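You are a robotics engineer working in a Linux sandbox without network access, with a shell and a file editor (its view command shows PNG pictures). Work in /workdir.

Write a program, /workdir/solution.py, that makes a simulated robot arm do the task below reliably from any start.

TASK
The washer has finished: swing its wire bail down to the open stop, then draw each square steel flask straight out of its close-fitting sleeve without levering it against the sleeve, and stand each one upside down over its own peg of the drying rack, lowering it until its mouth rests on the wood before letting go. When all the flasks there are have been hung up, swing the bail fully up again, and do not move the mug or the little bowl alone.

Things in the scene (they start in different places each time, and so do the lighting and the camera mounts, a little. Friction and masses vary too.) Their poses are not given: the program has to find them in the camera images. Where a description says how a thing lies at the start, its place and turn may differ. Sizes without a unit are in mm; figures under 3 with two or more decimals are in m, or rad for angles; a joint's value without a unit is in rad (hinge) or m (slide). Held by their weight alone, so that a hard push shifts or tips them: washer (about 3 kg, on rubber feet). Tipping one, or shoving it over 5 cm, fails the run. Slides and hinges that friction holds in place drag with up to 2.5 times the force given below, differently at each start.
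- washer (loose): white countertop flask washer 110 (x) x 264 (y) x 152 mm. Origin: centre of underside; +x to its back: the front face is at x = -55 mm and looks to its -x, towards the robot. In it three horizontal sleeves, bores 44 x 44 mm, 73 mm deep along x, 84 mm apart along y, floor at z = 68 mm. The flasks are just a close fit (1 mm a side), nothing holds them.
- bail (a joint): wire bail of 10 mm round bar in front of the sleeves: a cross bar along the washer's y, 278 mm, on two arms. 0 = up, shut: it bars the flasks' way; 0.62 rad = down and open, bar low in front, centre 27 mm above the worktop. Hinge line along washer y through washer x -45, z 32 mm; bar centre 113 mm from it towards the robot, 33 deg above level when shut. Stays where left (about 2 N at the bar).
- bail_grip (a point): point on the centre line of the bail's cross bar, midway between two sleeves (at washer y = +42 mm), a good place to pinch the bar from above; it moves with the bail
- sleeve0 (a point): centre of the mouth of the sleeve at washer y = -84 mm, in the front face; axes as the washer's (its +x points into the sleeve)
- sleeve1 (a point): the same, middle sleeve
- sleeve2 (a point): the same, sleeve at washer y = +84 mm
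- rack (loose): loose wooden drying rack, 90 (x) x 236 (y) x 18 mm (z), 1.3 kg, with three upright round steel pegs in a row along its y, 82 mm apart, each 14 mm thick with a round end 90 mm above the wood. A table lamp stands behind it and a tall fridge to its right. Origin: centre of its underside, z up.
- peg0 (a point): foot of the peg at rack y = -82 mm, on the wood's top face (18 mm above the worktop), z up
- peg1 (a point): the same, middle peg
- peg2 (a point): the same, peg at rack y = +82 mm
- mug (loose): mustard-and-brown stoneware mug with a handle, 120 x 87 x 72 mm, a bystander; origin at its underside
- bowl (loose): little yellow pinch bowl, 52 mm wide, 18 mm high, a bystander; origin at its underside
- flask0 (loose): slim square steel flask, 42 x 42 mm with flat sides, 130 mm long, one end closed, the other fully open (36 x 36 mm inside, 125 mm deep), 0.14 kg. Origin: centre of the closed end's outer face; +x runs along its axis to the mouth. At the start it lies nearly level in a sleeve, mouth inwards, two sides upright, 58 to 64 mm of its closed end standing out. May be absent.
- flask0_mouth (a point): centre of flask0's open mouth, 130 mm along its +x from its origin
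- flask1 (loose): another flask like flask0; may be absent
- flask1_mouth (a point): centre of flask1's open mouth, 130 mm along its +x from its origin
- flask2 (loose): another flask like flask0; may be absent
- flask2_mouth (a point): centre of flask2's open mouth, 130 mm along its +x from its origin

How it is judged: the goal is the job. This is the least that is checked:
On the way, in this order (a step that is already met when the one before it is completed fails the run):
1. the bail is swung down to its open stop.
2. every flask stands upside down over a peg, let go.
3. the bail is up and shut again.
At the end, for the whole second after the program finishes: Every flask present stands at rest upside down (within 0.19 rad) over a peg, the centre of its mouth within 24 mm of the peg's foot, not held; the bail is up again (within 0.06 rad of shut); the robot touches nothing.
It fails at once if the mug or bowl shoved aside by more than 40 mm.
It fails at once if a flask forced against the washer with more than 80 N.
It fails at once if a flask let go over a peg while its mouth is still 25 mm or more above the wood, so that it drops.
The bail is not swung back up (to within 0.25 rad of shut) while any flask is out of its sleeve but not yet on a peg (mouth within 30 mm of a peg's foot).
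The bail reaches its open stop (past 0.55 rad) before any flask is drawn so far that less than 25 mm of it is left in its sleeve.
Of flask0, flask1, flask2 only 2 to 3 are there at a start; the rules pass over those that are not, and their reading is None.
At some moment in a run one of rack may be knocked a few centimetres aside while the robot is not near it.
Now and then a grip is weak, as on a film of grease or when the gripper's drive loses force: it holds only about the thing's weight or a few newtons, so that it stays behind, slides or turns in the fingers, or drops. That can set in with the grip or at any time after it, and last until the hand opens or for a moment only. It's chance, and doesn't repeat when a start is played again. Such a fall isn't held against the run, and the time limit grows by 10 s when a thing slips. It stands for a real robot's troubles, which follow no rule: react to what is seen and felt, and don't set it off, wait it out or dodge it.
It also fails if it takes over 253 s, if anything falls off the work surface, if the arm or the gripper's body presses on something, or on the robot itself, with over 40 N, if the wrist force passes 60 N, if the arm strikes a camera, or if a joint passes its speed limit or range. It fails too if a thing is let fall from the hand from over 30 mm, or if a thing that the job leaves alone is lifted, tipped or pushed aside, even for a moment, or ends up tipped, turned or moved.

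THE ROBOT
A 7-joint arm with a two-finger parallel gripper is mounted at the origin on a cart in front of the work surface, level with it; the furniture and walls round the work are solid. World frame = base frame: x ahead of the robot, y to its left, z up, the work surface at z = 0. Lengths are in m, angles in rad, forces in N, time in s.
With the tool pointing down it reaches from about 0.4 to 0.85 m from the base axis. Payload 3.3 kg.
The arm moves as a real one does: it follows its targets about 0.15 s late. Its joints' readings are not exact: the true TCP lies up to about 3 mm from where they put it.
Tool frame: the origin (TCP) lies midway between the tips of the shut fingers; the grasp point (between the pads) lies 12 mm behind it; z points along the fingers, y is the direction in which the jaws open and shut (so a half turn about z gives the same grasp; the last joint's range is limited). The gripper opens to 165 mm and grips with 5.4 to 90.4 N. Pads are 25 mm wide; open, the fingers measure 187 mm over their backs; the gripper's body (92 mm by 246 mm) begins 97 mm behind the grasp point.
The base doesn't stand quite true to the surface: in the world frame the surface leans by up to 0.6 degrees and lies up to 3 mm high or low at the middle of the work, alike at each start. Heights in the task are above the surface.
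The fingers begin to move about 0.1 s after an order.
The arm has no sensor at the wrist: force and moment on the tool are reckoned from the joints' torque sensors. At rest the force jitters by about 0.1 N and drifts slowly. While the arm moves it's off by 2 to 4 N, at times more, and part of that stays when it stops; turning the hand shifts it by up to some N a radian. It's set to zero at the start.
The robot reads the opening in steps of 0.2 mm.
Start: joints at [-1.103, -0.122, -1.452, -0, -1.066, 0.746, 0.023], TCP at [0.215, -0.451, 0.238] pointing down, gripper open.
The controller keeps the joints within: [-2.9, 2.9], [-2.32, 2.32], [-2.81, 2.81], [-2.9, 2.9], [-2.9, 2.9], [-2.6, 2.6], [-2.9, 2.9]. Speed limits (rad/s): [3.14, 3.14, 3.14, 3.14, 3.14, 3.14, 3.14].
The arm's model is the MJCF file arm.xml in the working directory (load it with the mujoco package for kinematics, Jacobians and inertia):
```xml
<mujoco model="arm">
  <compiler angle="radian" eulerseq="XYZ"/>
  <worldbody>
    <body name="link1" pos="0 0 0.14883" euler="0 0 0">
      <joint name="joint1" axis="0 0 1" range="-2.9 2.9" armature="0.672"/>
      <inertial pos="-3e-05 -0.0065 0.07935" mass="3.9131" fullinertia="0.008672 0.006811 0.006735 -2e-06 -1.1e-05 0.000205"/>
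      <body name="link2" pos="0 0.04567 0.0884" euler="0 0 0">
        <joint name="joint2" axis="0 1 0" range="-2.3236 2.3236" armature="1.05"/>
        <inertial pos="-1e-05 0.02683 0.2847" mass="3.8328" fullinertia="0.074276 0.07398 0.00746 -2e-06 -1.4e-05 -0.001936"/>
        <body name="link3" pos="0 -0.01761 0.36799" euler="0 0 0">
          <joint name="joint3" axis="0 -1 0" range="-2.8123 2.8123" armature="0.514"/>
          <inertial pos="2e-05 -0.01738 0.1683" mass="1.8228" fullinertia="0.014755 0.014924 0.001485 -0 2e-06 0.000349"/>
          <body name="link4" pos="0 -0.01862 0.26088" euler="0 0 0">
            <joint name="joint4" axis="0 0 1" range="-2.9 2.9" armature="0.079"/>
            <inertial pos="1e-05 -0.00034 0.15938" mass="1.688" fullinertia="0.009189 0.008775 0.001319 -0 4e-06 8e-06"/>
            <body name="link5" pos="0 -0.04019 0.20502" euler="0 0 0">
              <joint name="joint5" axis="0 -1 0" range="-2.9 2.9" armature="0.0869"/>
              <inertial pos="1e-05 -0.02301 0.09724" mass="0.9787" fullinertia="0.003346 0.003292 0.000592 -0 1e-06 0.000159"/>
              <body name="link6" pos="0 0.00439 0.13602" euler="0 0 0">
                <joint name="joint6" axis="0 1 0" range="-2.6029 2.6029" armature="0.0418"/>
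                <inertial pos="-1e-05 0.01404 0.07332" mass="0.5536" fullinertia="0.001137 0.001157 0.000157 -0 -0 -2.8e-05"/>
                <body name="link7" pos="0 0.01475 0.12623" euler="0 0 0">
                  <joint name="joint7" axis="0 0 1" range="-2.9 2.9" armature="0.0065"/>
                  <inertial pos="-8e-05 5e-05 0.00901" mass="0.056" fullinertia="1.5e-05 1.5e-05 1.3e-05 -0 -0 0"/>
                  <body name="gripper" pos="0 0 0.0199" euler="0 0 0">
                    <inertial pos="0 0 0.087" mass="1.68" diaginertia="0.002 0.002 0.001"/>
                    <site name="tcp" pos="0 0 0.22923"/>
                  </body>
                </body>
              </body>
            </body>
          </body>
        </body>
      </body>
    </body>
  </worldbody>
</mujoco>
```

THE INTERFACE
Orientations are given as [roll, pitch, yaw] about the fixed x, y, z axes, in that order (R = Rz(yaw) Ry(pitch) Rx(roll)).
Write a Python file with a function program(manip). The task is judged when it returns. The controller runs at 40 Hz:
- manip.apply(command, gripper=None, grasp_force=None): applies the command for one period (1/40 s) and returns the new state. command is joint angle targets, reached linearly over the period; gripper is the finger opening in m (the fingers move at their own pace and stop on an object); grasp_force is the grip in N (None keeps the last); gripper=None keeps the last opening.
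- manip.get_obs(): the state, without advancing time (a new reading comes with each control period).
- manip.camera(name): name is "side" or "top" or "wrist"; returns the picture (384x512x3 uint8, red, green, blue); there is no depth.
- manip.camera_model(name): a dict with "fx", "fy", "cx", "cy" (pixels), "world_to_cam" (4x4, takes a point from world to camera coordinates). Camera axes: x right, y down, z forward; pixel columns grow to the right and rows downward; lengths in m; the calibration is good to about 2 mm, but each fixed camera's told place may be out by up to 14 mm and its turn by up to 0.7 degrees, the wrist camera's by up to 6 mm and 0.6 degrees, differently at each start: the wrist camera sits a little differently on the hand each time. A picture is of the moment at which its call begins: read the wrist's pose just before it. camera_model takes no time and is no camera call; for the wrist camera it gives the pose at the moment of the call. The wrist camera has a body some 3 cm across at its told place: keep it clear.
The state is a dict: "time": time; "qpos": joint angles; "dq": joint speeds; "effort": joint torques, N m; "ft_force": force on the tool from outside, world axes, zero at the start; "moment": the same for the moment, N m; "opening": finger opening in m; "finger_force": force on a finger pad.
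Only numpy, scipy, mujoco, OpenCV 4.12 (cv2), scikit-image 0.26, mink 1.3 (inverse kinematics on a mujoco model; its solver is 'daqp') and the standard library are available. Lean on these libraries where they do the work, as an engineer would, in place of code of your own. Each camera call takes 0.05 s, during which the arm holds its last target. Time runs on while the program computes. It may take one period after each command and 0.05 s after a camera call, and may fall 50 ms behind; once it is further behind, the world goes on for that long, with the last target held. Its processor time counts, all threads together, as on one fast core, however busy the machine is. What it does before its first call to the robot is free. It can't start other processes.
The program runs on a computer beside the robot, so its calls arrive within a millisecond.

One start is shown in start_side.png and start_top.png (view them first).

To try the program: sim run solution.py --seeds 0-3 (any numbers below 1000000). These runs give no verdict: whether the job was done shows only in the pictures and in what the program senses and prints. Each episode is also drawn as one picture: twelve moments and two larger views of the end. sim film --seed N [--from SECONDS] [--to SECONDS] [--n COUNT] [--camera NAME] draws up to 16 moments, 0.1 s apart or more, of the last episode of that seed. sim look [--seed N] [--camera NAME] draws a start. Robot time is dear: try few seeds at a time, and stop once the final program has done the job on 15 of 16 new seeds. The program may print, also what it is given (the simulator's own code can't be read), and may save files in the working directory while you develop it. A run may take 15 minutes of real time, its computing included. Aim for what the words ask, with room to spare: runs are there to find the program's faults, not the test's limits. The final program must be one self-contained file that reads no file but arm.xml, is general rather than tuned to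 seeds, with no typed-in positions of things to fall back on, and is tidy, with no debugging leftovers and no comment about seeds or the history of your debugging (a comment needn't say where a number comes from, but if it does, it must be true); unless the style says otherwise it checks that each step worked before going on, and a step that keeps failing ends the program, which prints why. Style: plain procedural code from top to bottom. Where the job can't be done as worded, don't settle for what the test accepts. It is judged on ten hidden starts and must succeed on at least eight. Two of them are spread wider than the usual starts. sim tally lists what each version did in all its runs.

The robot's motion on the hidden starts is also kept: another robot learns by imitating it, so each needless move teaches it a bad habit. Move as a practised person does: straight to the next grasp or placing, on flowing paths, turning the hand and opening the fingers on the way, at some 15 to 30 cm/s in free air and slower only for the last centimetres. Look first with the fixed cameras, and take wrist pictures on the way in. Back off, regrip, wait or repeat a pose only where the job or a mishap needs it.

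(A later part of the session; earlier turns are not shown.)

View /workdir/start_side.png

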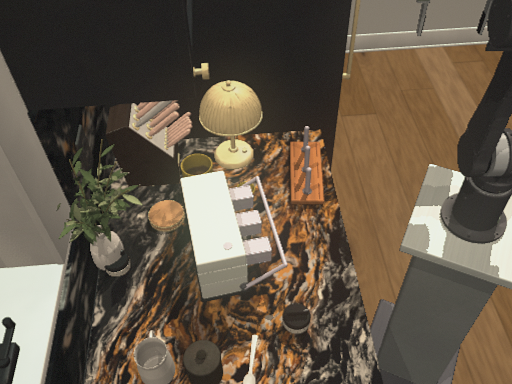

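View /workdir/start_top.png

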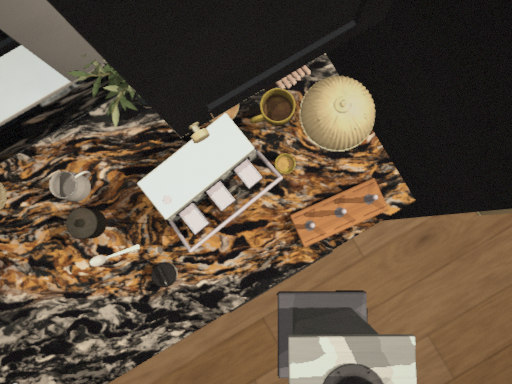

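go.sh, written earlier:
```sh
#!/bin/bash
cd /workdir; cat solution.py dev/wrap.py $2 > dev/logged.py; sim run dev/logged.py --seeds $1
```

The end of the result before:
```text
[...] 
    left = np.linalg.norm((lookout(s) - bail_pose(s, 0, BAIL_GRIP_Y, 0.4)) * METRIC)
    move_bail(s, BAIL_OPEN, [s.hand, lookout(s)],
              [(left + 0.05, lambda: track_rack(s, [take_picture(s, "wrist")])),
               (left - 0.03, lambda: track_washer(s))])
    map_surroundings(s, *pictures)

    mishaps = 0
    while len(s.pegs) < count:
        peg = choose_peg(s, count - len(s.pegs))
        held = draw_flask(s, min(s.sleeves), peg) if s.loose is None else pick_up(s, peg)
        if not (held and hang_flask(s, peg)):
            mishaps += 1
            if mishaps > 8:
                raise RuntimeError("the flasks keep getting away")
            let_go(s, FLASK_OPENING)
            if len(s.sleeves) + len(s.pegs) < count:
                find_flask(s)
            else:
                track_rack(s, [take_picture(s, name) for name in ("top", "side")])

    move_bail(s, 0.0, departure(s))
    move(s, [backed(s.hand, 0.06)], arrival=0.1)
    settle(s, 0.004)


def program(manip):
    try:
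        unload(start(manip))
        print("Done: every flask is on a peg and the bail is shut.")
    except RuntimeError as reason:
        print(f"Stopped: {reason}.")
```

```bash
cd /workdir && cp solution.py dev/solution_before_tidy.py && cat > /tmp/e.py <<'EOF'
import sys; sys.path.insert(0,'dev')
from ed import *
p='solution.py'
rep(p,'''# angle between the fingers and the flask's axis.
GRIP_ALONG, GRIP_UP = 0.030, -0.003
TILTS = np.radians([45, 37, 53, 61, 29, 21, 69])
FLASK_OPENING, FLASK_FORCE = 0.064, 45.0
BAIL_OPENING, BAIL_FORCE = 0.028, 14.0
HOVER = PEG_TIP + 0.022

METRIC = np.array([1, 1, 1, 0.18, 0.18, 0.18])
SPEED, ACCELERATION, JOINT_SPEED = 0.29, 0.8, 1.9
ROOM = 0.03
UP = np.array([0, 0, 1.0, 0, 0, 0])
BUMP, NUDGE = 12.0, 22.0
''','''# angle between the fingers and the flask's axis.
GRIP_ALONG, GRIP_UP = 0.030, -0.003
TILTS = np.radians([45, 37, 53, 61, 29, 21, 69])  # in order of preference
FLASK_OPENING, FLASK_FORCE = 0.064, 45.0
BAIL_OPENING, BAIL_FORCE = 0.028, 14.0
HOVER = PEG_TIP + 0.022  # height of a flask's mouth for the last look before it is lowered

METRIC = np.array([1, 1, 1, 0.18, 0.18, 0.18])  # path length of a unit step in each part of a hand pose
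SPEED, ACCELERATION, JOINT_SPEED = 0.29, 0.8, 1.9
ROOM = 0.03  # a gap that is wide enough to cost nothing
UP = np.array([0, 0, 1.0, 0, 0, 0])
BUMP, NUDGE = 12.0, 22.0  # rises in force that stop a free move, and the drawing of a flask
''',1)
rep(p,'''ARM_ERROR = [0.0008] * 3 + [0.001, 0.001, 0.002]
LIGHT, WOOD, STEEL = range(3)
''','''ARM_ERROR = [0.0008] * 3 + [0.001, 0.001, 0.002]  # how far a thing may seem to shift between arm poses
LIGHT, WOOD, STEEL = range(3)  # a picture's channels
''',1)
rep(p,'''        dome = [(radius * np.cos(up) * np.cos(turn) + x, radius * np.cos(up) * np.sin(turn) + y, radius * np.sin(up) + z)
                for turn in np.arange(24) * np.pi / 12 for up in np.linspace(-0.13, 1.45, 8)]
''','''        dome = [lamp[:3] + radius * np.array([np.cos(up) * np.cos(turn), np.cos(up) * np.sin(turn), np.sin(up)])
                for turn in np.arange(24) * np.pi / 12 for up in np.linspace(-0.13, 1.45, 8)]
''',1)
rep(p,"        x, y, z, radius = lamp\n","        x, y, _, radius = lamp\n",1)
rep(p,'''        area = np.maximum(eye @ marks.normals - (marks.normals * marks.skin[:3]).sum(axis=0), 0) * usual ** 2 / depth ** 3
''','''        frontal = np.maximum(eye @ marks.normals - (marks.normals * marks.skin[:3]).sum(axis=0), 0)
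        area = frontal * usual ** 2 / depth ** 3
''',1)
rep(p,'''    """Find the missing flask: in a sleeve, round a peg, or loose. If in doubt, look again with the hand out of the way."""
''','''    """Find the missing flask: in a sleeve, round a peg, or loose. If in doubt, move the hand away and look again."""
''',1)
setfn(p,'move_bail','''def move_bail(s, end, head, looks=()):
    """Swing the bail to its stop at `end`, and take hold of it again if it is seen to have stopped short."""
    for _ in range(4):
        swing_bail(s, end, head, looks)
        if abs(np.clip(s.bail, 0, BAIL_OPEN) - end) < 0.04:
            return
        head, looks = [s.hand, backed(s.hand, 0.05)], ()
    raise RuntimeError(f"the bail stays at {s.bail:.2f} rad instead of {end:.2f}")
''')
rep(p,'''def let_go(s, opening):
''','''def let_go(s, opening):
    """Open the fingers and wait until they are clear."""
''',1)
rep(p,'''def unload(s):
''','''def unload(s):
    """Open the bail, hang the flasks one by one, and shut the bail."""
''',1)
rep(p,'''def program(manip):
''','''def program(manip):
    """Do the job, or print why it can't be finished."""
''',1)
EOF
python /tmp/e.py && diff dev/solution_before_tidy.py solution.py; awk 'length>120{print FILENAME": "FNR": "length}' solution.py; python -m pyflakes solution.py 2>&1 | head
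```

```bash
cd /workdir && cat dev/go.sh dev/wrap.py dev/ends.py; sim tally | tail -40
```

```text
40c40
< TILTS = np.radians([45, 37, 53, 61, 29, 21, 69])
---
> TILTS = np.radians([45, 37, 53, 61, 29, 21, 69])  # in order of preference
43c43
< HOVER = PEG_TIP + 0.022
---
> HOVER = PEG_TIP + 0.022  # height of a flask's mouth for the last look before it is lowered
45c45
< METRIC = np.array([1, 1, 1, 0.18, 0.18, 0.18])
---
> METRIC = np.array([1, 1, 1, 0.18, 0.18, 0.18])  # path length of a unit step in each part of a hand pose
47c47
< ROOM = 0.03
---
> ROOM = 0.03  # a gap that is wide enough to cost nothing
49c49
< BUMP, NUDGE = 12.0, 22.0
---
> BUMP, NUDGE = 12.0, 22.0  # rises in force that stop a free move, and the drawing of a flask
54,55c54,55
< ARM_ERROR = [0.0008] * 3 + [0.001, 0.001, 0.002]
< LIGHT, WOOD, STEEL = range(3)
---
> ARM_ERROR = [0.0008] * 3 + [0.001, 0.001, 0.002]  # how far a thing may seem to shift between arm poses
> LIGHT, WOOD, STEEL = range(3)  # a picture's channels
171,172c171,172
<         x, y, z, radius = lamp
<         dome = [(radius * np.cos(up) * np.cos(turn) + x, radius * np.cos(up) * np.sin(turn) + y, radius * np.sin(up) + z)
---
>         x, y, _, radius = lamp
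>         dome = [lamp[:3] + radius * np.array([np.cos(up) * np.cos(turn), np.cos(up) * np.sin(turn), np.sin(up)])
722c722,723
<         area = np.maximum(eye @ marks.normals - (marks.normals * marks.skin[:3]).sum(axis=0), 0) * usual ** 2 / depth ** 3
---
>         frontal = np.maximum(eye @ marks.normals - (marks.normals * marks.skin[:3]).sum(axis=0), 0)
>         area = frontal * usual ** 2 / depth ** 3
1047a1049
>     """Open the fingers and wait until they are clear."""
1108a1111
>     """Swing the bail to its stop at `end`, and take hold of it again if it is seen to have stopped short."""
1111c1114
<         if (s.bail - end) * (1 if end else -1) > -0.04:
---
>         if abs(np.clip(s.bail, 0, BAIL_OPEN) - end) < 0.04:
1305c1308
<     """Find the missing flask: in a sleeve, round a peg, or loose. If in doubt, look again with the hand out of the way."""
---
>     """Find the missing flask: in a sleeve, round a peg, or loose. If in doubt, move the hand away and look again."""
1445a1449
>     """Open the bail, hang the flasks one by one, and shut the bail."""
1474a1479
>     """Do the job, or print why it can't be finished."""
```

```text
#!/bin/bash
cd /workdir; cat solution.py dev/wrap.py $2 > dev/logged.py; sim run dev/logged.py --seeds $1


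import pickle as _pk, time as _tm, traceback as _tb, copy as _cp
_program, _start = program, start
np.set_printoptions(precision=3, suppress=True, linewidth=200)
class _Rec:
    def __init__(r, m): r.m=m; r.log=[]; r.pics=[]; r.s=None; r.last=None; r.stack=[]; r.calls={}; r.mem={}
    def get_obs(r): r.last=r.m.get_obs(); return r.last
    def apply(r, q, g=None, f=None):
        g, f = _fault(r, g, f)
        o=r.m.apply(q,g,f); r.log.append((q.copy(), r.s.hand.copy(), g, f, o)); return o
    def camera_model(r, n): r.model=r.m.camera_model(n); return r.model
    def camera(r, n):
        s=r.s; st=dict(pose=dict(s.pose),covariance=s.covariance.copy(),sleeves=_cp.copy(s.sleeves),pegs=dict(s.pegs),grip=s.grip,bail=s.bail,hand=s.hand,target=s.target)
        img=r.m.camera(n); r.pics.append(dict(cam=n,obs=r.last,model=r.model,img=img,state=st,where='/'.join(r.stack))); return img
def _fault(r, g, f): return g, f
def _g(s): return None if s.grip is None else (s.grip*[1000,1000,57.3]).round(1)
def _trace(name, show):
    f=globals()[name]
    def w(s,*a,**k):
        r=s.manip; r.stack.append(name); r.calls[name]=r.calls.get(name,0)+1; b=dict(s.pose); t=s.obs['time']
        try: o=f(s,*a,**k)
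        finally: r.stack.pop()
        x=show(s,a,o,b)
        if x is not None: print('%5.1f #%d'%(s.obs['time'],len(r.pics)),' '*len(r.stack)+name,x)
        return o
    globals()[name]=w
def _d(s,b,n):
    d=np.linalg.inv(b[n])@s.pose[n]; return (d[:3,3]*1000).round(1),round(np.degrees(heading(d)),1)
def _rk(s,a,o,b):
    d,t=_d(s,b,'rack'); return '%s %s %s %s'%([v.name for v in a[0]],o,d,t) if abs(d).max()>3 or abs(d).max()<1e-6 or abs(t)>1.5 or _V else None
_V=False
_trace('track_rack',_rk)
_trace('track_washer',lambda s,a,o,b:'%s %s'%_d(s,b,'washer') if abs(_d(s,b,'washer')[0]).max()>3 or _V else None)
_trace('survey',lambda s,a,o,b:'%s washer %s %.0f rack %s %.0f'%(list(s.sleeves),s.pose['washer'][:2,3],np.degrees(heading(s.pose['washer'])),s.pose['rack'][:2,3],np.degrees(heading(s.pose['rack']))))
_trace('rim_grip',lambda s,a,o,b:'None' if o is None else str((o*[1000,1000,57.3]).round(1)) if _V else None)
_trace('bail_shift',lambda s,a,o,b:str(o[:2]*1000) if o.any() and s.manip.stack[-1:]==['lower_flask'] else None)
_trace('measure_grip',lambda s,a,o,b:'%s %s'%(o,_g(s)))
_trace('swing_bail',lambda s,a,o,b:'%.3f'%s.bail)
_trace('move',lambda s,a,o,b:None if o else 'STOPPED op %.1f ff %.1f'%(s.obs['opening']*1000,s.obs['finger_force']))
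_trace('approach',lambda s,a,o,b:None if o else 'STOPPED')
_trace('close_on',lambda s,a,o,b:None if o else 'op %.1f'%(s.obs['opening']*1000))
_trace('draw_flask',lambda s,a,o,b:'%s %s %s'%(a,o,_g(s)))
_trace('lower_flask',lambda s,a,o,b:'%s %s %s turn %.0f'%(o,(mouth_offset(s,a[0])*1000).round(1),_g(s),np.degrees(s.hand[3])))
_trace('hang_flask',lambda s,a,o,b:None if o else 'False')
_trace('search_sleeves',lambda s,a,o,b:'%.2f %d %.3f'%o)
_trace('search_worktop',lambda s,a,o,b:'%.2f %s'%(o[0],None if o[1] is None else (o[1][:3,3],o[1][:3,0])))
_trace('find_flask',lambda s,a,o,b:'%s %s %s'%(s.sleeves,list(s.pegs),None if s.loose is None else (s.loose[:3,3],s.loose[:3,0])))
_trace('plan_pick',lambda s,a,o,b:'%.1f %s %s %s'%o)
_trace('pick_up',lambda s,a,o,b:str(o))
_trace('plan_carry',lambda s,a,o,b:None)
def start(m):
    m.s=_start(m); return m.s
def program(manip):
    r=_Rec(manip)
    try: _program(r)
    except Exception: print(_tb.format_exc())
    for n in ('wrist','top','side'): take_picture(r.s,n)
    T=np.array([l[4]['time'] for l in r.log]); st=[(round(t,1),round(d,2)) for t,d in zip(T,np.diff(T)) if d>.2]
    dips=[round(l[4]['time'],1) for a,l in zip(r.log,r.log[1:]) if l[2]==0 and a[2]==0 and l[4]['finger_force']<a[4]['finger_force']*.7 and a[4]['finger_force']>9]
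    print('T %.1f F %.0f dq %.2f'%(T[-1],max(np.linalg.norm(l[4]['ft_force']) for l in r.log),max(abs(l[4]['dq']).max() for l in r.log)),'dips',*dips,'stalls',*['%.1f:%.2f'%x for x in st])
    name='dev/data/v2_%04d%s.pkl'%(int(abs(r.pics[0]['model']['world_to_cam'][:3,3].sum())*1e5)%10000,_TAG)
    _pk.dump((r.log,r.pics),open(name,'wb')); print(name)
_TAG=''
import cv2,sys,glob,numpy as np
from viz import sheet
ims=[]
for n in sys.argv[1:]:
    f=max(glob.glob(f'/workdir/pics/film_*_{n}.png'),key=lambda f:int(f.split('_')[-2]));im=cv2.imread(f)
    a=cv2.resize(im[750:1020,720:1120],(500,338),interpolation=cv2.INTER_CUBIC);b=cv2.resize(im[470:650,985:1145],(300,338),interpolation=cv2.INTER_CUBIC)
    ims.append(cv2.putText(np.hstack([a,b]),n,(5,25),0,.8,(0,255,0),2))
sheet(ims,'/workdir/dev/e.png',2)
versions 1-1: 16 runs
version 2, dev/explore.py: 1 runs, on seeds 0; peak wrist force 3 N, highest fall 0 mm, largest shift of a thing to be left alone 0 mm
version 3, dev/logged.py: 2 runs, on seeds 1-2; peak wrist force 15 N, highest fall 0 mm, largest shift of a thing to be left alone 0 mm
version 4, dev/logged.py: 6 runs, on seeds 3-8; peak wrist force 21 N, highest fall 1006 mm, largest shift of a thing to be left alone 4 mm
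version 5, dev/logged.py: 2 runs, on seeds 3,7; peak wrist force 18 N, highest fall 0 mm, largest shift of a thing to be left alone 0 mm
version 6, dev/logged.py: 1 runs, on seeds 4; peak wrist force 16 N, highest fall 82 mm, largest shift of a thing to be left alone 0 mm
version 7, dev/logged.py: 1 runs, on seeds 5; peak wrist force 18 N, highest fall 29 mm, largest shift of a thing to be left alone 4 mm
version 8, dev/logged.py: 1 runs, on seeds 6; peak wrist force 17 N, highest fall 66 mm, largest shift of a thing to be left alone 0 mm
version 9, dev/logged.py: 1 runs, on seeds 6; peak wrist force 18 N, highest fall 51 mm, largest shift of a thing to be left alone 0 mm
version 10, dev/logged.py: 6 runs, on seeds 9-14; peak wrist force 22 N, highest fall 0 mm, largest shift of a thing to be left alone 0 mm
version 11, dev/logged.py: 6 runs, on seeds 1020,1028,1031,1034,1058,1065; peak wrist force 19 N, highest fall 5 mm, largest shift of a thing to be left alone 0 mm
version 12, dev/logged.py: 3 runs, on seeds 1020,1028,1034; peak wrist force 20 N, highest fall 0 mm, largest shift of a thing to be left alone 0 mm
version 13, dev/logged.py: 1 runs, on seeds 9; peak wrist force 17 N, highest fall 80 mm, largest shift of a thing to be left alone 0 mm
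The program as it stands hasn't run.
```

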